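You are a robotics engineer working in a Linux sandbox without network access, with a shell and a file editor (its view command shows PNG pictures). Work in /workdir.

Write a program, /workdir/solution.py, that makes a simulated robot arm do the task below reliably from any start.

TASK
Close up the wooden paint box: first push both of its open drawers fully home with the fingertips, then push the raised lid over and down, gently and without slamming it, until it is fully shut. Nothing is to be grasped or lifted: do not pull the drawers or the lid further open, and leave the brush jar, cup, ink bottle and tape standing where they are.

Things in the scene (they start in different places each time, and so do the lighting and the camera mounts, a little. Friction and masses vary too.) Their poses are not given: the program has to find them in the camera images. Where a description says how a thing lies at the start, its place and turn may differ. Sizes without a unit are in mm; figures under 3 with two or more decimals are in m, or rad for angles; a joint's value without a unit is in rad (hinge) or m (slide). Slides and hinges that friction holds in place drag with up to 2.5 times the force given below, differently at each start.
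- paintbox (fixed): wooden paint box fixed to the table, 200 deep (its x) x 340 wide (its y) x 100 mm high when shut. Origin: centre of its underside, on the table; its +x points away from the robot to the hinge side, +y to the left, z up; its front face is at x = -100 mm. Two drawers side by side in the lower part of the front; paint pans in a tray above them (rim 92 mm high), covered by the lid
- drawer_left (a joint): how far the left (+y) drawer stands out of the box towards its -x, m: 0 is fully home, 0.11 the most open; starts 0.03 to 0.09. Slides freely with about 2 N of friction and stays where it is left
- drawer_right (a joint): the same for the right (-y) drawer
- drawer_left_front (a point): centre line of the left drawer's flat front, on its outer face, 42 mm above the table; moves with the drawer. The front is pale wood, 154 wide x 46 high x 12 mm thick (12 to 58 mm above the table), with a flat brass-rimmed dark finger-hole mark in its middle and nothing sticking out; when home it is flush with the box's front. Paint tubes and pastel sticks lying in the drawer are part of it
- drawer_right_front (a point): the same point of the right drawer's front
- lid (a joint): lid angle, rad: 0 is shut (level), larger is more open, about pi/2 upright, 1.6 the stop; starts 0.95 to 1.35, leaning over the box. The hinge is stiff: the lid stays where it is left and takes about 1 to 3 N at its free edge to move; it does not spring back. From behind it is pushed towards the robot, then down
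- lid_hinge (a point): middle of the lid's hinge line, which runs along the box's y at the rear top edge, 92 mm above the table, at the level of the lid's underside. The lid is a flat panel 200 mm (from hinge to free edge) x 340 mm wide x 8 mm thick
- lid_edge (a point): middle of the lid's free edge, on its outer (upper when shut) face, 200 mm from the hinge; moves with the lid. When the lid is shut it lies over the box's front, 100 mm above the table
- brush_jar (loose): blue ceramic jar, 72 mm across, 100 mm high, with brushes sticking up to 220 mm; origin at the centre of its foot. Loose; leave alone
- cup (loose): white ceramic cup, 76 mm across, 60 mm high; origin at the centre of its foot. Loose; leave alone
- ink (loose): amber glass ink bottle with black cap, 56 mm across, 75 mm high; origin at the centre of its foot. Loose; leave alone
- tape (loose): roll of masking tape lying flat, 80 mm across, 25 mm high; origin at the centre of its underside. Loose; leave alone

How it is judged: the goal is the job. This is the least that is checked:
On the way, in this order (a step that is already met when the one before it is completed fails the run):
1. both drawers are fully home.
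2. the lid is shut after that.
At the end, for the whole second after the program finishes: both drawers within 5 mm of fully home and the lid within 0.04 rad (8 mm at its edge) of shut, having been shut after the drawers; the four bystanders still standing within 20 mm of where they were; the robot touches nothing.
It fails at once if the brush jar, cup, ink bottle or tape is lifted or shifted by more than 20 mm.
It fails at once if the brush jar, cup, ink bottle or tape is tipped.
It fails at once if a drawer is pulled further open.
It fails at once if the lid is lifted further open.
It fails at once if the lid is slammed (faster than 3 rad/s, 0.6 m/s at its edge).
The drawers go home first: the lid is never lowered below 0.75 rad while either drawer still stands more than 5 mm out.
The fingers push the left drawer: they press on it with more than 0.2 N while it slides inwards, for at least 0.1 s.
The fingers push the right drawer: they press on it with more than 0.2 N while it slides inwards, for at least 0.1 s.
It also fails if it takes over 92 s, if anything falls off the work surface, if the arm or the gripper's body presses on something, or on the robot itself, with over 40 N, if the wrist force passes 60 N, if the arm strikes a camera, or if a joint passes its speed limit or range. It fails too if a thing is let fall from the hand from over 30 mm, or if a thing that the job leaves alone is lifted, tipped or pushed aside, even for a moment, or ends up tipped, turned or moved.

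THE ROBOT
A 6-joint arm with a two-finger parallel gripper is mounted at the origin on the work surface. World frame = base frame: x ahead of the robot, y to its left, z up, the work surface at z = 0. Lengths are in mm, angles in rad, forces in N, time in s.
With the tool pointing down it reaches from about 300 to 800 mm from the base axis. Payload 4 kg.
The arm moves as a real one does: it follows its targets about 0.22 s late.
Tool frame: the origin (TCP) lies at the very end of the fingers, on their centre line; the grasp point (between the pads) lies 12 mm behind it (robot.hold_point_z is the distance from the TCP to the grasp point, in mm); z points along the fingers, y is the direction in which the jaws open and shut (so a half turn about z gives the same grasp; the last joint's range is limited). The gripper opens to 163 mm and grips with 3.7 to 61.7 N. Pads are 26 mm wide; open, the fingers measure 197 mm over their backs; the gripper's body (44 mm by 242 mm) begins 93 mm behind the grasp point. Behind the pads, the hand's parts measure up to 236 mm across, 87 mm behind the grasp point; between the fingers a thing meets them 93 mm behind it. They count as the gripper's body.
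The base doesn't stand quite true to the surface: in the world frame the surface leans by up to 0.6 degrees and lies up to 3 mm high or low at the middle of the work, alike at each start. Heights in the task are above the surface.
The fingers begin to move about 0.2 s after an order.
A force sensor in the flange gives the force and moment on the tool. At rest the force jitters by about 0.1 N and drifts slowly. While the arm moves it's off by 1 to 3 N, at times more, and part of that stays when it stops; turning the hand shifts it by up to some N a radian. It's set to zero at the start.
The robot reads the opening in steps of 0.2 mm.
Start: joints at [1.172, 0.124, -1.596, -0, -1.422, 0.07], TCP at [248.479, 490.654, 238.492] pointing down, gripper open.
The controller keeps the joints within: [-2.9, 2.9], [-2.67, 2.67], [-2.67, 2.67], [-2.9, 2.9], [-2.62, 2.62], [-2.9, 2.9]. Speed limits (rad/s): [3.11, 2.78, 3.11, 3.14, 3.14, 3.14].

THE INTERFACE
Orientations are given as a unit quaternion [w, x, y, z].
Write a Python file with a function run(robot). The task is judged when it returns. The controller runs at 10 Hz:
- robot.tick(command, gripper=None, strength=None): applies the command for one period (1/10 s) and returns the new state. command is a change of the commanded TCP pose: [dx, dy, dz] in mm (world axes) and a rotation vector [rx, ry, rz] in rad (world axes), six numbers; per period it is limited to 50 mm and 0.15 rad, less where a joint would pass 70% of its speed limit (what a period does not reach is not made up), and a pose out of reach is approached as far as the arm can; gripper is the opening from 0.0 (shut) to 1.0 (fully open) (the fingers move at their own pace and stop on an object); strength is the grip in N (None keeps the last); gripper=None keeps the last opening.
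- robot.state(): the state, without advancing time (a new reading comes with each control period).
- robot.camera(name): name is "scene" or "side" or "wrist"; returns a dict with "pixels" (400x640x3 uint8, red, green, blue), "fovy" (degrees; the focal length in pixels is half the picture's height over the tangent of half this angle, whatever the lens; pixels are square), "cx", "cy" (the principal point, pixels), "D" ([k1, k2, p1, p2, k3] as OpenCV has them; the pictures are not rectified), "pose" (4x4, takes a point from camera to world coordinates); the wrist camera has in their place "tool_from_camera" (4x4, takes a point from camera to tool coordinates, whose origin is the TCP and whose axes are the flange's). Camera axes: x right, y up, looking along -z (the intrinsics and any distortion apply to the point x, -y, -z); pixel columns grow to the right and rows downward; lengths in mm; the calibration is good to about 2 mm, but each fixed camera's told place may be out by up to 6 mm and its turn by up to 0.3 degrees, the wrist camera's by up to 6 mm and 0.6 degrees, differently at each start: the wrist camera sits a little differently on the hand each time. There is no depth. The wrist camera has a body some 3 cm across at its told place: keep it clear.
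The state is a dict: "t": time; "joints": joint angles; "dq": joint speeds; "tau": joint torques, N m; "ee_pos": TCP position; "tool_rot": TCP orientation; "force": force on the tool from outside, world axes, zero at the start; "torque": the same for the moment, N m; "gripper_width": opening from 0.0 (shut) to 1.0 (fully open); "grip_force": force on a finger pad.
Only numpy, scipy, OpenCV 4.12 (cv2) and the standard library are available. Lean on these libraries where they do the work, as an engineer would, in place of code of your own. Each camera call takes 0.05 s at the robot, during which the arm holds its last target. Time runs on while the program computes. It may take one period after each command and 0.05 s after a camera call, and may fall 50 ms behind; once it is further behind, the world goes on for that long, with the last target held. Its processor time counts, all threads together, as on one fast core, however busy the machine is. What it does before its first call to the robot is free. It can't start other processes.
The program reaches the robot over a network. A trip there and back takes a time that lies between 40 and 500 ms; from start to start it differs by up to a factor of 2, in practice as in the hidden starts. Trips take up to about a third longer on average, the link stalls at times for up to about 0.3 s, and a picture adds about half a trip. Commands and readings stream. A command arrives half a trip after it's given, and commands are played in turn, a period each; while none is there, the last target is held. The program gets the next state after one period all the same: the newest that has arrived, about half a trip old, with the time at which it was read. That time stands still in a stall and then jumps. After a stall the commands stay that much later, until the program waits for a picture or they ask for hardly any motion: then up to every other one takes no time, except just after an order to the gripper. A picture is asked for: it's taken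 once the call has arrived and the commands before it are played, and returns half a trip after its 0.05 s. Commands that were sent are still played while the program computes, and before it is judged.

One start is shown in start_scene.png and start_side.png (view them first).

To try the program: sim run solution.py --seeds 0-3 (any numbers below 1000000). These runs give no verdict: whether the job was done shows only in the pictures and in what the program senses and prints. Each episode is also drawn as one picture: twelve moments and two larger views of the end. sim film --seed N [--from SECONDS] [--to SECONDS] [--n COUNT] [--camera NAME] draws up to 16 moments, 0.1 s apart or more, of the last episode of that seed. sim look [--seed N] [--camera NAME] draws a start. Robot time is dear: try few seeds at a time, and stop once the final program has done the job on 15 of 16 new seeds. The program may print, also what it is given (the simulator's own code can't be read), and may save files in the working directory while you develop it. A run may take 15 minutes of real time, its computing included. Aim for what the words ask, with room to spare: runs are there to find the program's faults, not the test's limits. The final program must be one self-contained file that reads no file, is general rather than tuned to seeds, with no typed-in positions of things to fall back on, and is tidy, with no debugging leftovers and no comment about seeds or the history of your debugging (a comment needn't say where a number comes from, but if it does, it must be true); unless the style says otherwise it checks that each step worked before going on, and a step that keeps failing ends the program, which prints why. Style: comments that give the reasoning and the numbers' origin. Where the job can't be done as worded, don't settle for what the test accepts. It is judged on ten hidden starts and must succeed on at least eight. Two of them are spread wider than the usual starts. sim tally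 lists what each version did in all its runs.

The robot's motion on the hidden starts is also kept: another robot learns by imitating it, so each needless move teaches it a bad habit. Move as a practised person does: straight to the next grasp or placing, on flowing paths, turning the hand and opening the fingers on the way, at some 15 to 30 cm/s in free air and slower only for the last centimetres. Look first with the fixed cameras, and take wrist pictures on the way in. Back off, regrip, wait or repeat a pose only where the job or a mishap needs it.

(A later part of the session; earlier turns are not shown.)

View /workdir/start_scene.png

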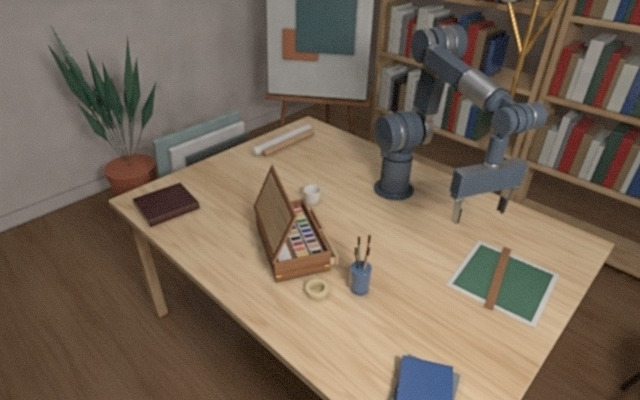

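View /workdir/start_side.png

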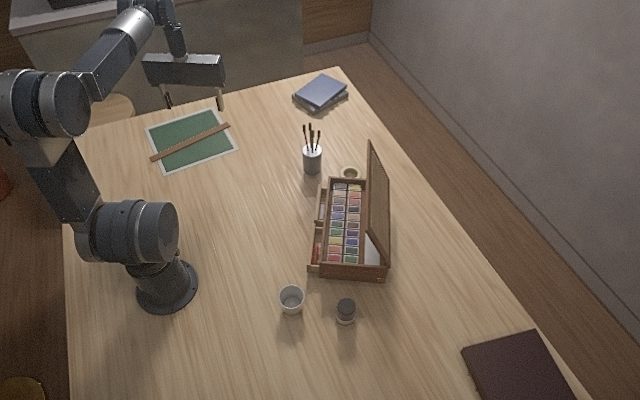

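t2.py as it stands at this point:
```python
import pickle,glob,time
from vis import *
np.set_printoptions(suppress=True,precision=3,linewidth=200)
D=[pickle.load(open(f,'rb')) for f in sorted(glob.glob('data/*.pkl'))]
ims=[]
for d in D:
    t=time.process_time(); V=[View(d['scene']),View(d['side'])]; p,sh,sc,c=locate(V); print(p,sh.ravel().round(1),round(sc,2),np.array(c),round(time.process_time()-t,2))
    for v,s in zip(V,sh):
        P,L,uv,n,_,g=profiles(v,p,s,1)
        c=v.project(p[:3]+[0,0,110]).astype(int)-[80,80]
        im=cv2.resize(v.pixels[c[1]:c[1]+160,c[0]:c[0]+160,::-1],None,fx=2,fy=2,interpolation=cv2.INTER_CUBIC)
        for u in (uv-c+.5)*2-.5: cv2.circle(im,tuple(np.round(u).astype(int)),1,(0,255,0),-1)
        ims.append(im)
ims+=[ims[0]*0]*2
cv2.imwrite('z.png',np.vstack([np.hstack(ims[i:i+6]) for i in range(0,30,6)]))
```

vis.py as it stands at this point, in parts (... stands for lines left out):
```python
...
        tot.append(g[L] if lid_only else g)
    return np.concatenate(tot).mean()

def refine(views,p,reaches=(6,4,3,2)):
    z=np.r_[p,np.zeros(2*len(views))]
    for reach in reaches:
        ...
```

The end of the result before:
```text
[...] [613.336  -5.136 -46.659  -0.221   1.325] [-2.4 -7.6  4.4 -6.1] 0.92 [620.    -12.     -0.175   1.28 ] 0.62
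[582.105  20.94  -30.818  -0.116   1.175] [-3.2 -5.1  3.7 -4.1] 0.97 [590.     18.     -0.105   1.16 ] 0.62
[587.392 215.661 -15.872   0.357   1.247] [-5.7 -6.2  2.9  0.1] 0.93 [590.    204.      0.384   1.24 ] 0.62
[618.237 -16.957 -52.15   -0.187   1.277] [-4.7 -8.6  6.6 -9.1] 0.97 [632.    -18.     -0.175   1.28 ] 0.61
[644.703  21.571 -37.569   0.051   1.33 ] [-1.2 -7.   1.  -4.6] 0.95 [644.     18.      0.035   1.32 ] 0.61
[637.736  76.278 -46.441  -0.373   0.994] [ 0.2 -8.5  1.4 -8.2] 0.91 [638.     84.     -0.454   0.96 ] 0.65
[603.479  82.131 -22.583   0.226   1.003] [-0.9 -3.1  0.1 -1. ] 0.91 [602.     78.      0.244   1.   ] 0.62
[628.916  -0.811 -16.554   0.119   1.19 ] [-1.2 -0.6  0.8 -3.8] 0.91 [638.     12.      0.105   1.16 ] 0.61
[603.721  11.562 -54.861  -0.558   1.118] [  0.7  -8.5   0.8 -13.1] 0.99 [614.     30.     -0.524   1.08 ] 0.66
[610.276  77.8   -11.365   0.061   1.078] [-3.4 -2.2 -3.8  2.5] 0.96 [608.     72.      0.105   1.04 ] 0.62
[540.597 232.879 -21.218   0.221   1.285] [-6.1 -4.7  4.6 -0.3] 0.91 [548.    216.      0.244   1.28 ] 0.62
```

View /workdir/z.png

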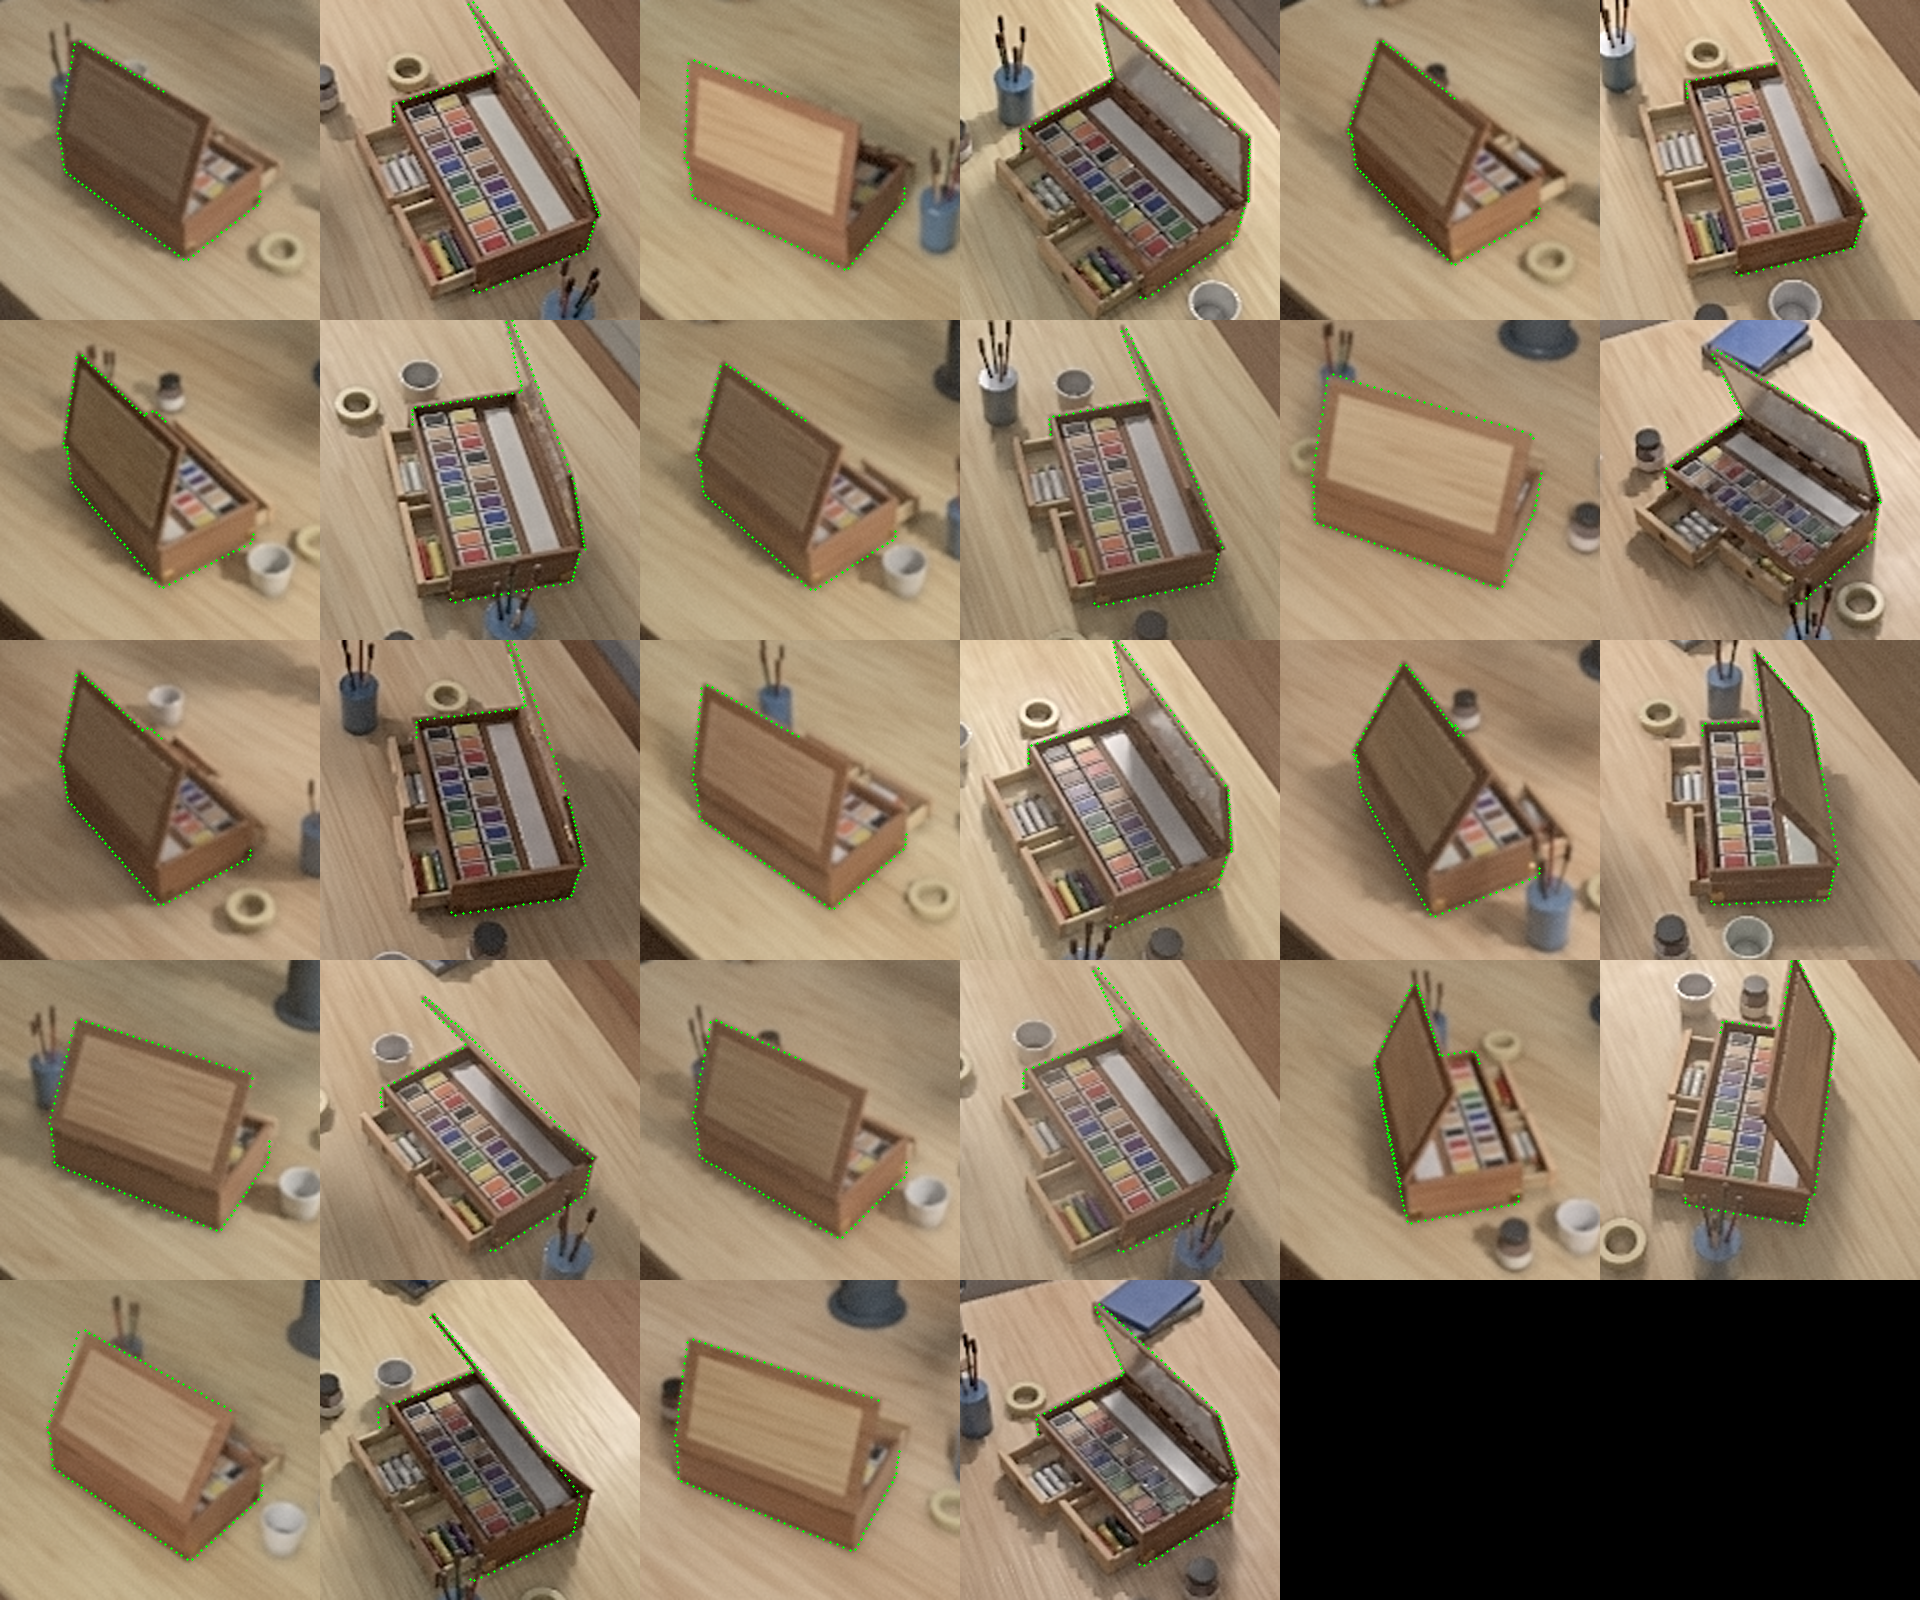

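```bash
cd /workdir; python3 - <<'E'
s=open('vis.py').read()
a=s.index('def refine'); 
s=s[:a]+'''
def refine(views,p,reaches=(5,4,3,2)):
    z=np.r_[p,np.zeros(3*len(views))]
    for reach in reaches:
        obs=[]
        for k,v in enumerate(views):
            P,L,uv,n,s,g=profiles(v,z[:5],z[5+3*k:7+3*k],reach)
            top=g.max(1)
            w=np.clip(g-0.6*top[:,None],0,None)*(abs(s-s[g.argmax(1)][:,None])<=1.5)
            off=(w*s).sum(1)/(w.sum(1)+1e-9)
            ok=top>0.02
            obs.append((P[ok],L[ok],(uv+off[:,None]*n)[ok],n[ok],np.clip(top[ok]/0.08,0,1)))
        lid0=z[4]
        def res(z):
            r=[]
            for k,(v,(P,L,uv,n,w)) in enumerate(zip(views,obs)):
                Q=np.where(L[:,None],(P-HINGE)@rot_y(z[4]-lid0).T+HINGE,P)
                r.append(w*(((v.project(to_world(z,Q))+z[5+3*k:7+3*k]-uv)*n).sum(1)-z[7+3*k]))
            r=np.concatenate(r)
            return np.r_[r/(1+(r/0.7)**2)**.25,z[5:]*0.6,z[2]*0.5]
        z=least_squares(res,z,x_scale=np.r_[3,3,3,.01,.02,np.ones(len(z)-5)],max_nfev=6).x
    return z[:5],z[5:].reshape(-1,3)

def locate(views):
    x,y,a,_=rim_candidates(views[1],1)[0]
    lids=np.arange(0.8,1.61,0.04)
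    zero=np.zeros((2,2))
    lid=max(lids,key=lambda l:score(views,np.array([x,y,0,a,l]),zero,True))
    p,sh=refine(views,np.array([x,y,0,a,lid]))
    return p,sh,score(views,p,sh[:,:2]),(x,y,a,lid)
'''
open('vis.py','w').write(s)
E
sed -i 's/zip(V,sh)/zip(V,sh[:,:2])/' t2.py; OMP_NUM_THREADS=1 python3 t2.py
cat vis.py > exp.py; cat >> exp.py <<'E'

import pickle,time
def run(robot):
    shots=[robot.camera('scene'),robot.camera('side')]
    V=[View(s) for s in shots]; p,sh,sc,_=locate(V); print(p,sh,sc)
    s=robot.state(); q=s['tool_rot']
    cur=[s['ee_pos'].copy(),Rotation.from_quat(np.r_[q[1:],q[0]])]
    log=[];pics=[]
    def step(x,R):
        s=robot.tick(np.r_[x-cur[0],(R*cur[1].inv()).as_rotvec()]); cur[:]=[x,R]; log.append((x,R.as_matrix(),s)); return s
    def go(b,R,v=200):
        x=to_world(p,np.array(b,float)); x0,R0=cur; d=(R*R0.inv()).as_rotvec()
        n=int(max(np.linalg.norm(x-x0)/v*15,np.linalg.norm(d)*20,4))
        for i in range(1,n+1):
            u=i/n;u=u*u*(3-2*u); step(x0+u*(x-x0),Rotation.from_rotvec(u*d)*R0)
    def pic():
        for i in range(6): step(*cur)
        w=robot.camera('wrist'); step(*cur); pics.append((w,step(*cur)))
    R=Rotation.from_matrix(rot_z(p[3])@rot_y(-np.radians(20))@np.diag([1.,-1,-1]))
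    go([-230,0,260],R); pic(); go([-230,0,130],R); pic(); go([-230,0,33],R); pic()
    go([-128,0,33],R,60); pic(); f0=log[-1][2]['force']; B=rot_z(p[3]); t0=log[-1][2]['torque']
    for i in range(100):
        s=step(cur[0]+B[:,0]*0.4,R); f=(s['force']-f0)@B
        print(round(s['t'],2),((cur[0]-p[:3])@B).round(1),((s['ee_pos']-p[:3])@B).round(1),f.round(1),((s['torque']-t0)@B).round(2))
        if f[0]<-16: break
    for i in range(8):
        s=step(*cur); f=(s['force']-f0)@B
        print(round(s['t'],2),((cur[0]-p[:3])@B).round(1),((s['ee_pos']-p[:3])@B).round(1),f.round(1),((s['torque']-t0)@B).round(2))
    pic()
    go([-135,0,40],R); go([-135,0,150],R); pic(); go([-135,0,330],R); pic(); go([125,0,330],R); pic()
    def arc(a): return HINGE+rot_y(a)@[-172,0,8]+[9,0,3]
    go(arc(p[4]+.15),R)
    for a in np.arange(p[4]+.15,0.08,-0.04):
        s=step(to_world(p,arc(a)),R); print('arc',round(a,2),(s['force']@B).round(1))
    pic(); f0=log[-1][2]['force']
    for i in range(80):
        s=step(cur[0]-[0,0,.4],R); f=(s['force']-f0)@B
        print(round(s['t'],2),((cur[0]-p[:3])@B).round(1),((s['ee_pos']-p[:3])@B).round(1),f.round(1))
        if f[2]>12: break
    pic(); go(arc(0)+[-20,0,80],R); pic()
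    end=[robot.camera('scene'),robot.camera('side')]
    pickle.dump((p,shots,log,pics,end),open('exp_%d.pkl'%p[0],'wb'))
E
sim run exp.py --seeds 0
```

```text
[597.753 -35.45   -0.211   0.01    1.223] [0.7 0.2 0.8 0.6 0.6 1.2] 0.96 [602.    -36.      0.035   1.2  ] 0.82
[631.776 -11.658  -1.427   0.198   1.351] [-0.1  2.3  0.6  0.2  2.   1. ] 1.0 [632.    -18.      0.175   1.36 ] 0.7
[618.032 -23.712  -0.792  -0.165   1.079] [0.7 0.5 1.3 1.  1.6 0.6] 0.97 [614.    -30.     -0.175   1.08 ] 0.76
[621.515  -9.961  -1.043  -0.219   1.314] [ 0.3  1.3  1.  -0.2  1.5  1.1] 0.91 [620.    -12.     -0.175   1.28 ] 0.73
[592.192  17.231  -0.564  -0.12    1.157] [-0.8  0.3  0.8  0.1  1.   0.7] 0.96 [590.     18.     -0.105   1.16 ] 0.74
[591.123 196.717   0.021   0.359   1.245] [-1.1 -0.2  0.2 -0.3 -0.1  1. ] 0.93 [590.    204.      0.384   1.24 ] 0.67
[634.256 -19.497  -0.436  -0.189   1.264] [-0.7  0.4  1.1 -0.4  0.6  1. ] 0.97 [632.    -18.     -0.175   1.28 ] 0.88
[647.524  20.125  -0.83    0.05    1.317] [-0.3  1.   1.  -1.   1.6  1. ] 0.95 [644.     18.      0.035   1.32 ] 0.73
[640.988  75.81   -0.253  -0.374   0.976] [1.  1.  0.9 0.  0.  1.2] 0.91 [638.     84.     -0.454   0.96 ] 0.76
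[605.914  78.429  -1.113   0.222   0.973] [ 0.   1.7  0.6 -0.8  1.7  0.9] 0.9 [602.     78.      0.244   1.   ] 0.78
[636.625   5.231  -0.53    0.119   1.176] [-0.8  1.2  0.7 -0.7  0.6  0.5] 0.91 [638.     12.      0.105   1.16 ] 0.82
[613.424  23.793   0.113  -0.558   1.096] [ 0.3 -0.1  1.1 -1.  -0.5  1.1] 0.99 [614.     30.     -0.524   1.08 ] 0.72
[606.706  64.936  -0.858   0.057   1.022] [-1.9  2.7  0.3 -2.9  0.4  1.3] 0.99 [608.     72.      0.105   1.04 ] 0.67
[552.217 215.818  -0.478   0.219   1.272] [-0.5  0.5  0.6 -0.1  1.1  0.9] 0.91 [548.    216.      0.244   1.28 ] 0.69
seed 0: ran (44.59 s, 0.24 s of it while the program computed)
  peaks (forces smoothed over 0.04 s; joint_speed as a share of its limit): {'wrist_N': 55.2, 'joint_speed': 0.2}
  printed:
    [ 5.97753080e+02 -3.54499514e+01 -2.10997111e-01  1.02736545e-02
      1.22349265e+00] [[0.72116679 0.20349567 0.83986636]
     [0.62764228 0.60804629 1.24363493]] 0.96279246
    13.51 [-127.6   -0.    33. ] [-128.8   -0.    32.9] [ 0.2 -0.1 -0.1] [ 0.    0.01 -0.  ]
    13.61 [-127.2    0.    33. ] [-128.8   -0.    32.9] [0.3 0.  0. ] [-0.01  0.01  0.  ]
    13.73 [-126.8    0.    33. ] [-128.8   -0.    32.9] [ 0.3 -0.   0. ] [-0.    0.01 -0.  ]
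    13.82 [-126.4    0.    33. ] [-128.7   -0.    32.9] [ 0.3 -0.2 -0.2] [ 0.01  0.01 -0.01]
    13.93 [-126.    0.   33.] [-128.4   -0.    32.9] [-0.  -0.1  0.3] [0.01 0.02 0.02]
    14.04 [-125.6    0.    33. ] [-1.279e+02 -1.000e-01  3.290e+01] [-0.2  0.6  0.1] [0.08 0.04 0.03]
    14.12 [-125.2    0.    33. ] [-127.6   -0.    32.9] [-0.3  0.5 -0.1] [0.09 0.02 0.05]
    14.23 [-124.8    0.    33. ] [-1.272e+02 -1.000e-01  3.290e+01] [-0.4  0.3  0.2] [0.08 0.04 0.05]
    14.33 [-124.4    0.    33. ] [-1.268e+02 -1.000e-01  3.290e+01] [-0.2  0.4 -0.1] [0.1  0.01 0.06]
    14.42 [-124.    0.   33.] [-1.265e+02 -1.000e-01  3.290e+01] [-0.1  0.6  0.1] [0.11 0.03 0.04]
    14.53 [-123.6    0.    33. ] [-1.26e+02 -1.00e-01  3.29e+01] [0.1 0.5 0.2] [0.14 0.03 0.06]
    14.64 [-123.2    0.    33. ] [-1.256e+02 -1.000e-01  3.290e+01] [-0.3  0.3 -0.5] [0.16 0.03 0.09]
    14.7 [-122.8    0.    33. ] [-1.253e+02 -1.000e-01  3.290e+01] [-0.1  0.5 -0.3] [0.18 0.05 0.09]
    14.82 [-122.4    0.    33. ] [-1.249e+02 -1.000e-01  3.290e+01] [-0.2  0.7 -0.3] [0.19 0.01 0.08]
    14.93 [-122.    0.   33.] [-1.245e+02 -1.000e-01  3.290e+01] [ 0.1  0.7 -0.5] [0.2  0.04 0.07]
    15.02 [-121.6    0.    33. ] [-1.241e+02 -1.000e-01  3.290e+01] [-0.4  0.9 -0.4] [0.25 0.04 0.1 ]
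    15.12 [-121.2    0.    33. ] [-1.237e+02 -1.000e-01  3.290e+01] [-0.3  1.  -0.2] [0.24 0.05 0.1 ]
    15.23 [-120.8    0.    33. ] [-1.232e+02 -1.000e-01  3.290e+01] [-0.1  0.7 -0.2] [0.27 0.03 0.12]
    15.32 [-120.4    0.    33. ] [-1.229e+02 -1.000e-01  3.290e+01] [-0.3  1.2 -0.2] [0.3  0.03 0.11]
    15.41 [-120.    0.   33.] [-1.225e+02 -1.000e-01  3.290e+01] [-0.2  1.  -0.1] [0.3  0.05 0.13]
    15.53 [-119.6    0.    33. ] [-122.    -0.    32.9] [-0.4 -0.6 -0.4] [-0.06  0.03 -0.01]
    15.63 [-119.2    0.    33. ] [-121.6   -0.    32.9] [ 0.2 -0.4 -0.4] [-0.03  0.04  0.  ]
    15.72 [-118.8    0.    33. ] [-121.3   -0.    32.9] [ 0.4 -0.  -0.3] [-0.03  0.02  0.03]
    15.81 [-118.4    0.    33. ] [-120.9   -0.    32.9] [ 0.  -0.2 -0.4] [0.   0.03 0.04]
    15.93 [-118.    0.   33.] [-120.5   -0.    32.9] [ 0.1  0.5 -0.4] [0.04 0.04 0.04]
    16.03 [-117.6    0.    33. ] [-120.1   -0.    32.9] [ 0.1  0.3 -0.3] [0.06 0.03 0.04]
    16.13 [-117.2    0.    33. ] [-1.197e+02 -1.000e-01  3.290e+01] [-0.3  0.5 -0.4] [0.1  0.03 0.05]
    16.19 [-116.8    0.    33. ] [-119.4   -0.    32.9] [ 0.2  0.6 -0.5] [0.1  0.04 0.05]
    16.32 [-116.4    0.    33. ] [-1.189e+02 -1.000e-01  3.290e+01] [-0.5  0.5 -0.1] [0.11 0.05 0.06]
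    16.4 [-116.    0.   33.] [-1.186e+02 -1.000e-01  3.290e+01] [-0.7  0.5 -0.3] [0.14 0.06 0.07]
    16.52 [-115.6    0.    33. ] [-1.181e+02 -1.000e-01  3.290e+01] [-0.1  1.  -0.3] [0.15 0.04 0.09]
    16.63 [-115.2    0.    33. ] [-1.177e+02 -1.000e-01  3.280e+01] [-0.2  0.9 -0.4] [0.18 0.02 0.09]
    16.73 [-114.8    0.    33. ] [-1.174e+02 -1.000e-01  3.290e+01] [-0.2  1.3 -0.3] [0.2  0.04 0.12]
    16.83 [-114.4    0.    33. ] [-1.17e+02 -1.00e-01  3.28e+01] [-0.2  1.2 -0.7] [0.21 0.06 0.11]
    16.93 [-114.    0.   33.] [-1.167e+02 -1.000e-01  3.280e+01] [ 0.2  0.9 -0.5] [0.2  0.04 0.1 ]
    17.02 [-113.6    0.    33. ] [-1.163e+02 -1.000e-01  3.280e+01] [ 0.   1.1 -0.4] [0.22 0.05 0.13]
    17.1 [-113.2    0.    33. ] [-1.16e+02 -1.00e-01  3.28e+01] [ 0.2  1.4 -0.1] [0.24 0.03 0.12]
    17.24 [-112.8    0.    33. ] [-1.155e+02 -1.000e-01  3.280e+01] [-0.1  1.3 -0.3] [0.27 0.06 0.14]
    17.32 [-112.4    0.    33. ] [-1.152e+02 -1.000e-01  3.280e+01] [-0.   1.2 -0.5] [0.28 0.04 0.13]
    17.43 [-112.    0.   33.] [-114.7   -0.    32.8] [-0.1 -0.7 -0.7] [-0.05  0.04  0.01]
    17.53 [-111.6    0.    33. ] [-114.3   -0.    32.8] [-0.2 -0.7 -1.2] [-0.07  0.06  0.01]
    17.61 [-111.2    0.    33. ] [-114.    -0.    32.8] [-0.5 -0.1 -0.9] [-0.05  0.03  0.02]
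    17.73 [-110.8    0.    33. ] [-113.5   -0.    32.8] [-0.5 -0.  -1. ] [0.   0.05 0.03]
    17.83 [-110.4    0.    33. ] [-113.1   -0.    32.8] [-0.6  0.3 -0.8] [0.04 0.08 0.03]
    17.93 [-110.    0.   33.] [-112.7   -0.    32.8] [-0.2  0.4 -0.4] [0.05 0.05 0.03]
    18.02 [-109.6    0.    33. ] [-112.3   -0.    32.8] [ 0.1  0.3 -0.2] [0.06 0.04 0.05]
    18.12 [-109.2    0.    33. ] [-112.    -0.    32.8] [ 0.2  0.6 -0.4] [0.07 0.05 0.05]
    18.21 [-108.8    0.    33. ] [-1.116e+02 -1.000e-01  3.280e+01] [-0.5  0.5 -0.7] [0.08 0.06 0.06]
    18.32 [-108.4    0.    33. ] [-1.111e+02 -1.000e-01  3.280e+01] [ 0.1  0.2 -0.5] [0.1  0.06 0.06]
    18.38 [-108.    0.   33.] [-110.9   -0.    32.8] [-0.2  0.5 -0.4] [0.1  0.05 0.09]
    18.52 [-107.6    0.    33. ] [-1.104e+02 -1.000e-01  3.280e+01] [-0.   0.4 -0.2] [0.13 0.04 0.08]
    18.63 [-107.2    0.    33. ] [-1.099e+02 -1.000e-01  3.280e+01] [-0.   0.8 -0.7] [0.18 0.05 0.11]
    18.73 [-106.8    0.    33. ] [-1.095e+02 -1.000e-01  3.280e+01] [-0.2  1.2 -0.4] [0.18 0.05 0.13]
    18.82 [-106.4    0.    33. ] [-1.092e+02 -1.000e-01  3.280e+01] [-0.3  1.4 -0.6] [0.2  0.05 0.11]
    18.93 [-106.    0.   33.] [-1.087e+02 -1.000e-01  3.280e+01] [ 0.2  1.  -0.7] [0.21 0.02 0.11]
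    18.99 [-105.6    0.    33. ] [-1.085e+02 -1.000e-01  3.280e+01] [-0.   0.8 -0.7] [0.22 0.03 0.12]
    19.13 [-105.2    0.    33. ] [-1.079e+02 -1.000e-01  3.280e+01] [ 0.3  1.2 -0.6] [0.24 0.06 0.13]
    19.23 [-104.8    0.    33. ] [-1.076e+02 -1.000e-01  3.280e+01] [ 0.1  1.5 -0.3] [0.26 0.03 0.13]
    19.31 [-104.4    0.    33. ] [-1.072e+02 -1.000e-01  3.280e+01] [-0.2  0.7 -0.8] [0.1  0.07 0.08]
    19.43 [-104.    0.   33.] [-106.8   -0.    32.8] [-0.1 -0.1 -0.8] [-0.04  0.06 -0.  ]
    19.54 [-103.6    0.    33. ] [-106.3   -0.    32.8] [ 0.1 -0.1 -0.5] [-0.03  0.06  0.  ]
    19.62 [-103.2    0.    33. ] [-106.    -0.    32.8] [ 0.3  0.4 -0.6] [-0.    0.05  0.02]
    19.73 [-102.8    0.    33. ] [-105.7   -0.    32.7] [-3.9  0.1  3.1] [0.16 0.56 0.37]
    19.83 [-102.4    0.    33. ] [-105.5   -0.    32.6] [-9.4 -0.1  7.9] [0.58 1.18 0.87]
    19.93 [-102.    0.   33.] [-105.3   -0.    32.5] [-14.8  -0.6  12.6] [0.87 1.83 1.31]
    20.03 [-101.6    0.    33. ] [-105.2   -0.    32.5] [-17.9  -1.1  16.6] [1.2  2.15 1.57]
    20.12 [-101.6    0.    33. ] [-105.1   -0.    32.5] [-21.   -1.3  19.8] [1.41 2.44 1.82]
    20.23 [-101.6    0.    33. ] [-104.9   -0.    32.4] [-24.6  -2.   23.8] [1.69 2.84 2.14]
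    20.33 [-101.6    0.    33. ] [-104.9   -0.    32.4] [-28.8  -2.1  28.7] [1.87 3.27 2.24]
    20.43 [-101.6    0.    33. ] [-104.9   -0.    32.3] [-30.1  -1.8  29.4] [1.92 3.51 2.27]
    20.53 [-101.6    0.    33. ] [-104.8   -0.    32.3] [-31.8  -1.6  31.9] [2.   3.66 2.34]
    20.63 [-101.6    0.    33. ] [-104.8   -0.    32.3] [-32.2  -1.9  32. ] [2.02 3.7  2.31]
    20.72 [-101.6    0.    33. ] [-104.8   -0.    32.3] [-32.4  -1.7  32.3] [2.01 3.74 2.32]
    20.83 [-101.6    0.    33. ] [-104.8   -0.    32.3] [-32.6  -1.9  32.7] [1.99 3.74 2.33]
    arc 1.37 [ 8.  -7.1  4.3]
    arc 1.33 [ 7.4 -6.7  4.7]
    arc 1.29 [ 7.  -6.4  3.9]
    arc 1.25 [ 6.4 -6.6  3.3]
    arc 1.21 [ 7.3 -6.6  3.6]
    arc 1.17 [ 7.4 -6.6  3.4]
    arc 1.13 [ 7.4 -6.6  3.8]
    arc 1.09 [ 7.9 -6.2  2.5]
    arc 1.05 [13.7 -6.6  0.5]
    arc 1.01 [13.8 -7.3  1.1]
    arc 0.97 [14.  -7.4  1.8]
    arc 0.93 [14.3 -6.8  1.4]
    arc 0.89 [14.3 -6.7  2. ]
    arc 0.85 [14.4 -6.7  2.1]
    arc 0.81 [14.4 -6.7  2.1]
    arc 0.77 [13.6 -6.9  2.6]
    arc 0.73 [13.1 -6.7  2.9]
    arc 0.69 [13.7 -6.8  3.1]
    arc 0.65 [13.8 -7.4  3.4]
    arc 0.61 [13.2 -6.9  4.2]
    arc 0.57 [13.2 -7.3  4. ]
    arc 0.53 [13.2 -7.5  3.6]
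    arc 0.49 [13.5 -7.2  4.5]
    arc 0.45 [13.3 -7.5  4.4]
    arc 0.41 [13.4 -7.5  4.2]
    arc 0.37 [13.1 -7.1  5.1]
    arc 0.33 [13.4 -7.2  5.8]
    arc 0.29 [12.9 -6.5  5.1]
    arc 0.25 [13.  -7.9  5.9]
    arc 0.21 [12.2 -6.9  5.7]
    arc 0.17 [12.4 -7.7  5.7]
    arc 0.13 [12.3 -7.2  6.6]
    arc 0.09 [12.2 -7.1  6.3]
    35.07 [-61.5   0.  118.6] [-61.4   0.4 119.5] [-0.3 -0.   0.1]
    35.17 [-61.5   0.  118.2] [-61.4   0.4 119.5] [-0.5  0.  -0.2]
    35.23 [-61.5   0.  117.8] [-61.4   0.4 119.5] [-0.4 -0.   0.2]
    35.36 [-61.5   0.  117.4] [-61.4   0.4 119.4] [-1.2 -0.4  0.3]
    35.46 [-61.5   0.  117. ] [-61.4   0.4 118.9] [-1.4 -0.4  0.1]
    35.56 [-61.5   0.  116.6] [-61.5   0.4 118.5] [-1.5 -0.8  0.2]
    35.67 [-61.5   0.  116.2] [-61.5   0.4 118.1] [-1.9 -0.6  0.3]
    35.76 [-61.5   0.  115.8] [-61.5   0.4 117.7] [-2.1 -0.5  0.2]
    35.87 [-61.5   0.  115.4] [-61.5   0.4 117.3] [-3.  -0.4  0.4]
    35.96 [-61.5   0.  115. ] [-61.5   0.4 116.9] [-3.1 -0.5  0.5]
    36.07 [-61.5   0.  114.6] [-61.5   0.4 116.5] [-3.  -0.8  0.6]
    36.17 [-61.5   0.  114.2] [-61.5   0.4 116.2] [-3.3 -1.1  0.8]
    36.25 [-61.5   0.  113.8] [-61.5   0.4 115.8] [-3.4 -0.9  0.6]
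    36.37 [-61.5   0.  113.4] [-61.5   0.4 115.4] [-3.7 -0.9  0.3]
    36.47 [-61.5   0.  113. ] [-61.4   0.4 115.1] [-3.8 -0.7  0.3]
    36.57 [-61.5   0.  112.6] [-61.4   0.4 114.7] [-3.9 -0.5  0.5]
    36.67 [-61.5   0.  112.2] [-61.4   0.4 114.3] [-4.2 -0.6  0.2]
    36.73 [-61.5   0.  111.8] [-61.4   0.4 114.1] [-4.1 -0.4  0.1]
    36.87 [-61.5   0.  111.4] [-61.3   0.4 113.6] [-4.1 -0.8  0.4]
    36.97 [-61.5   0.  111. ] [-61.3   0.4 113.2] [-3.8 -0.6  0.4]
    37.04 [-61.5   0.  110.6] [-61.3   0.4 112.9] [-3.8 -0.9  0.1]
    37.17 [-61.5   0.  110.2] [-61.3   0.4 112.4] [-4.  -0.8  0.5]
    37.23 [-61.5   0.  109.8] [-61.3   0.4 112.2] [-3.6 -1.1  0.4]
    37.34 [-61.5   0.  109.4] [-61.3   0.4 111.7] [-3.8 -1.   0.5]
    37.46 [-61.5   0.  109. ] [-61.3   0.4 111.2] [-3.7 -1.2  0.7]
    37.56 [-61.5   0.  108.6] [-61.3   0.4 110.8] [-3.7 -0.9  0.4]
    37.65 [-61.5   0.  108.2] [-61.3   0.4 110.5] [-4.  -1.2  0.6]
    37.77 [-61.5   0.  107.8] [-61.3   0.4 110. ] [-4.3 -1.3  0.4]
    37.86 [-61.5   0.  107.4] [-61.3   0.4 109.6] [-4.2 -1.   0.5]
    37.97 [-61.5   0.  107. ] [-61.3   0.4 109.2] [-4.2 -0.8  0.1]
    38.07 [-61.5   0.  106.6] [-61.3   0.4 108.8] [-4.2 -0.5  0.1]
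    38.16 [-61.5   0.  106.2] [-61.3   0.4 108.4] [-4.  -1.   0.1]
    38.26 [-61.5   0.  105.8] [-61.3   0.4 108. ] [-3.7 -0.9  0. ]
    38.37 [-61.5   0.  105.4] [-61.3   0.4 107.6] [-3.4 -1.1  0.5]
    38.43 [-61.5   0.  105. ] [-61.3   0.4 107.3] [-3.5 -1.2  0.5]
    38.57 [-61.5   0.  104.6] [-61.3   0.4 106.8] [-3.7 -0.6  0.3]
    38.64 [-61.5   0.  104.2] [-61.3   0.4 106.5] [-3.9 -0.5 -0.1]
    38.76 [-61.5   0.  103.8] [-61.3   0.4 106. ] [-3.6 -0.9  0.2]
    38.81 [-61.5   0.  103.4] [-61.3   0.4 105.8] [-4.  -0.7 -0.1]
    38.96 [-61.5   0.  103. ] [-61.3   0.4 105.2] [-3.5 -0.4  0.2]
    39.05 [-61.5   0.  102.6] [-61.3   0.4 104.9] [-3.9 -0.4  0.4]
    39.13 [-61.5   0.  102.2] [-61.3   0.4 104.6] [-4.1  0.   0.1]
    39.25 [-61.5   0.  101.8] [-61.3   0.4 104.2] [-4.3 -0.3  0.2]
    39.34 [-61.5   0.  101.4] [-61.3   0.4 103.9] [-4.1 -0.3  0.2]
    39.43 [-61.5   0.  101. ] [-61.3   0.4 103.6] [-5.1 -0.5  2.8]
    39.56 [-61.5   0.  100.6] [-61.2   0.4 103.4] [-8.4 -0.2  7.8]
    39.65 [-61.5   0.  100.2] [-61.2   0.4 103.4] [-11.    0.1  11.4]
    39.76 [-61.5   0.   99.8] [-61.2   0.4 103.3] [-14.    0.1  16.6]
seed 0 drawn, picture: /workdir/pics/film_15_0.png
1 run
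```

View /workdir/pics/film_15_0.png

```bash
cd /workdir; cat > t3.py <<'E'
import pickle
from vis import *
p,shots,log,pics,end=pickle.load(open('exp_597.pkl','rb'))
ims=[]
for w,s in pics:
    T=np.eye(4); q=s['tool_rot']; T[:3,:3]=Rotation.from_quat(np.r_[q[1:],q[0]]).as_matrix(); T[:3,3]=s['ee_pos']
    v=View(w,T@w['tool_from_camera']); im=w['pixels'][...,::-1].copy()
    for z in (92,58):
      for u in v.project(to_world(p,np.array([[-100,y,z] for y in range(-170,171,10)],float))): cv2.circle(im,tuple(np.clip(u,-999,999).round().astype(int)),1,(0,255,0),-1)
    ims.append(im)
ims+=[ims[0]*0]*(12-len(ims))
cv2.imwrite('z.png',np.vstack([np.hstack(ims[i:i+3]) for i in range(0,12,3)]))
F=np.array([np.r_[s['t'],s['force'],np.linalg.norm(s['force']),s['joints']] for _,_,s in log]); np.set_printoptions(suppress=True,precision=2,linewidth=200); print(F[::8]); print(F[F[:,4].argmax()])
E
python3 t3.py
```

View /workdir/z.png

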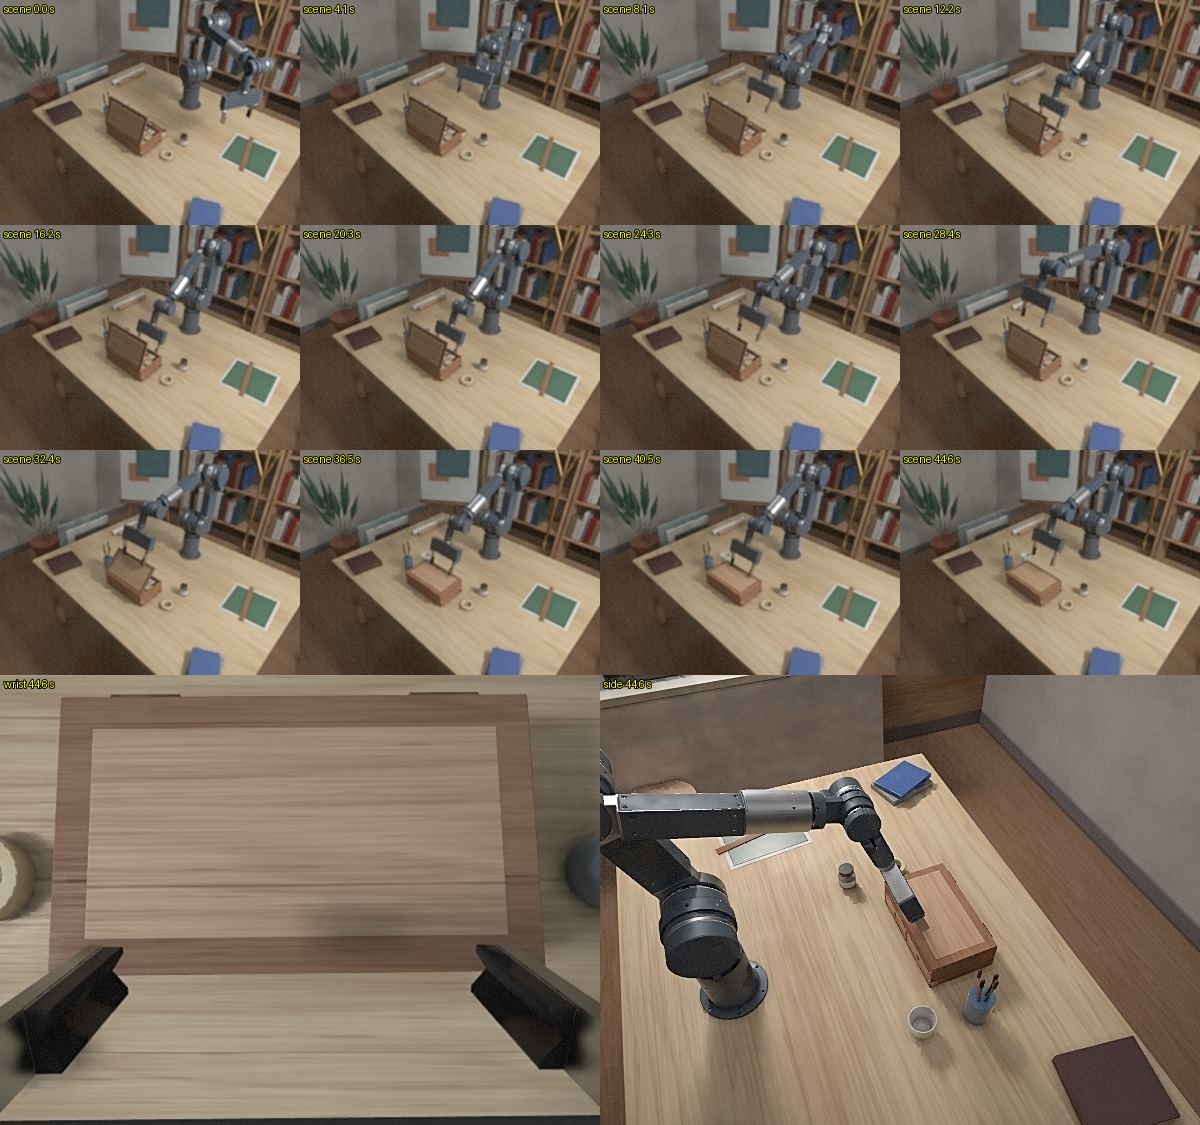

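```text
[[  0.88  -0.07  -0.03  -0.17   0.19   1.17   0.12  -1.6    0.    -1.42   0.07]
 [  1.68  -0.16   0.82  -0.12   0.85   1.15   0.06  -1.67  -0.01  -1.4    0.1 ]
 [  2.44   2.17   0.65  -0.29   2.28   1.05  -0.2   -1.91  -0.05  -1.36   0.21]
 [  3.27   4.84  -1.99   2.21   5.68   0.79  -0.57  -2.18  -0.09  -1.36   0.27]
 [  4.08   6.68  -5.2    2.53   8.84   0.36  -0.79  -2.31  -0.07  -1.35   0.14]
 [  4.88   7.05  -6.27   3.08   9.93   0.04  -0.8   -2.31  -0.01  -1.29   0.01]
 [  6.01   6.79  -6.18   2.97   9.65   0.    -0.79  -2.3    0.    -1.28  -0.01]
 [  6.78   6.83  -6.8    3.81  10.36   0.    -0.79  -2.44   0.    -1.14  -0.01]
 [  7.9    7.42  -6.17   3.33  10.21   0.    -0.75  -2.54   0.    -1.    -0.01]
 [  8.72   7.89  -6.47   4.    10.96   0.    -0.66  -2.61   0.    -0.84  -0.01]
 [  9.87   6.96  -6.96   3.15  10.33   0.    -0.57  -2.65   0.01  -0.71  -0.01]
 [ 10.7    7.13  -6.62   3.63  10.39   0.    -0.52  -2.62   0.01  -0.69  -0.01]
 [ 11.47   6.72  -6.59   1.94   9.61   0.    -0.34  -2.5    0.01  -0.63  -0.01]
 [ 12.3   -1.1   -8.39   8.89  12.27   0.    -0.19  -2.39   0.01  -0.6   -0.01]
 [ 13.43  -0.5   -8.63   8.51  12.13   0.    -0.17  -2.36   0.01  -0.6   -0.01]
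 [ 14.23  -0.88  -8.29   8.66  12.02   0.    -0.16  -2.36   0.01  -0.59  -0.01]
 [ 15.02  -0.87  -7.76   8.12  11.26   0.    -0.15  -2.35   0.01  -0.59  -0.01]
 [ 15.81  -0.48  -8.86   8.09  12.     0.    -0.14  -2.34   0.01  -0.59  -0.01]
 [ 16.63  -0.66  -7.71   8.09  11.2    0.    -0.13  -2.33   0.01  -0.59  -0.01]
 [ 17.43  -0.61  -9.31   7.79  12.15   0.    -0.12  -2.33   0.01  -0.59  -0.01]
 [ 18.21  -0.99  -8.1    7.81  11.3    0.    -0.11  -2.32   0.01  -0.59  -0.01]
 [ 18.99  -0.51  -7.88   7.79  11.09   0.    -0.1   -2.31   0.01  -0.59  -0.01]
 [ 19.83  -9.87  -8.85  16.4   21.09   0.    -0.09  -2.3    0.01  -0.59  -0.01]
 [ 20.63 -32.69 -10.85  40.5   53.17   0.    -0.09  -2.29   0.01  -0.59  -0.01]
 [ 21.43 -32.93 -10.59  40.88  53.55   0.    -0.09  -2.29   0.01  -0.59  -0.01]
 [ 22.56   6.27  -6.94   1.63   9.49   0.    -0.1   -2.3    0.01  -0.59  -0.01]
 [ 23.4    7.28  -6.47   3.04  10.2    0.    -0.33  -2.33   0.01  -0.79  -0.01]
 [ 24.77   7.01  -6.68   2.76  10.07   0.    -0.39  -2.28   0.    -0.9   -0.01]
 [ 25.54   7.55  -6.86   2.06  10.41   0.    -0.45  -2.17   0.    -1.07  -0.01]
 [ 26.37   6.99  -7.06   2.69  10.3    0.    -0.47  -1.98   0.    -1.28  -0.01]
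 [ 27.48   6.11  -6.16   3.16   9.24   0.    -0.46  -1.97   0.    -1.28  -0.01]
 [ 28.27   5.61  -6.65   2.81   9.14   0.    -0.15  -1.72   0.    -1.22  -0.01]
 [ 29.08   6.49  -6.55   3.82   9.98   0.01   0.18  -1.38   0.    -1.22  -0.  ]
 [ 30.15   6.58  -6.56   3.26   9.85   0.01   0.27  -1.29   0.    -1.23  -0.  ]
 [ 30.99   7.35  -6.52   3.58  10.46   0.01   0.17  -1.53   0.    -1.1   -0.  ]
 [ 31.78  14.37  -6.51   1.96  15.9    0.01   0.03  -1.71   0.    -1.05  -0.01]
 [ 32.58  13.31  -7.16   4.02  15.64   0.01  -0.07  -1.86   0.    -0.99  -0.01]
 [ 33.36  13.06  -7.72   5.89  16.27   0.01  -0.13  -2.     0.    -0.91  -0.01]
 [ 34.17  10.32  -4.83   6.42  13.08   0.01  -0.13  -2.11   0.    -0.8   -0.01]
 [ 35.36   6.08  -6.24   7.7   11.63   0.    -0.12  -2.13   0.    -0.78  -0.01]
 [ 36.17   4.02  -6.96   8.23  11.5    0.    -0.11  -2.13   0.    -0.78  -0.01]
 [ 36.97   3.49  -6.46   7.77  10.69   0.    -0.11  -2.13   0.    -0.77  -0.01]
 [ 37.77   2.98  -7.21   7.78  11.02   0.    -0.1   -2.13   0.    -0.76  -0.01]
 [ 38.57   3.59  -6.49   7.73  10.71   0.    -0.1   -2.14   0.    -0.75  -0.01]
 [ 39.34   3.15  -6.12   7.57  10.23   0.    -0.1   -2.14   0.    -0.75  -0.01]
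 [ 40.17 -17.47  -4.73  41.26  45.06   0.    -0.09  -2.14   0.    -0.75  -0.01]
 [ 41.26  -5.83  -5.84  21.1   22.66   0.    -0.09  -2.14   0.    -0.75  -0.01]
 [ 42.09   7.44  -6.62   2.19  10.2    0.    -0.25  -2.11   0.    -0.93  -0.01]]
[ 20.83 -33.05 -10.82  41.23  53.94   0.    -0.09  -2.29   0.01  -0.59  -0.01]
```

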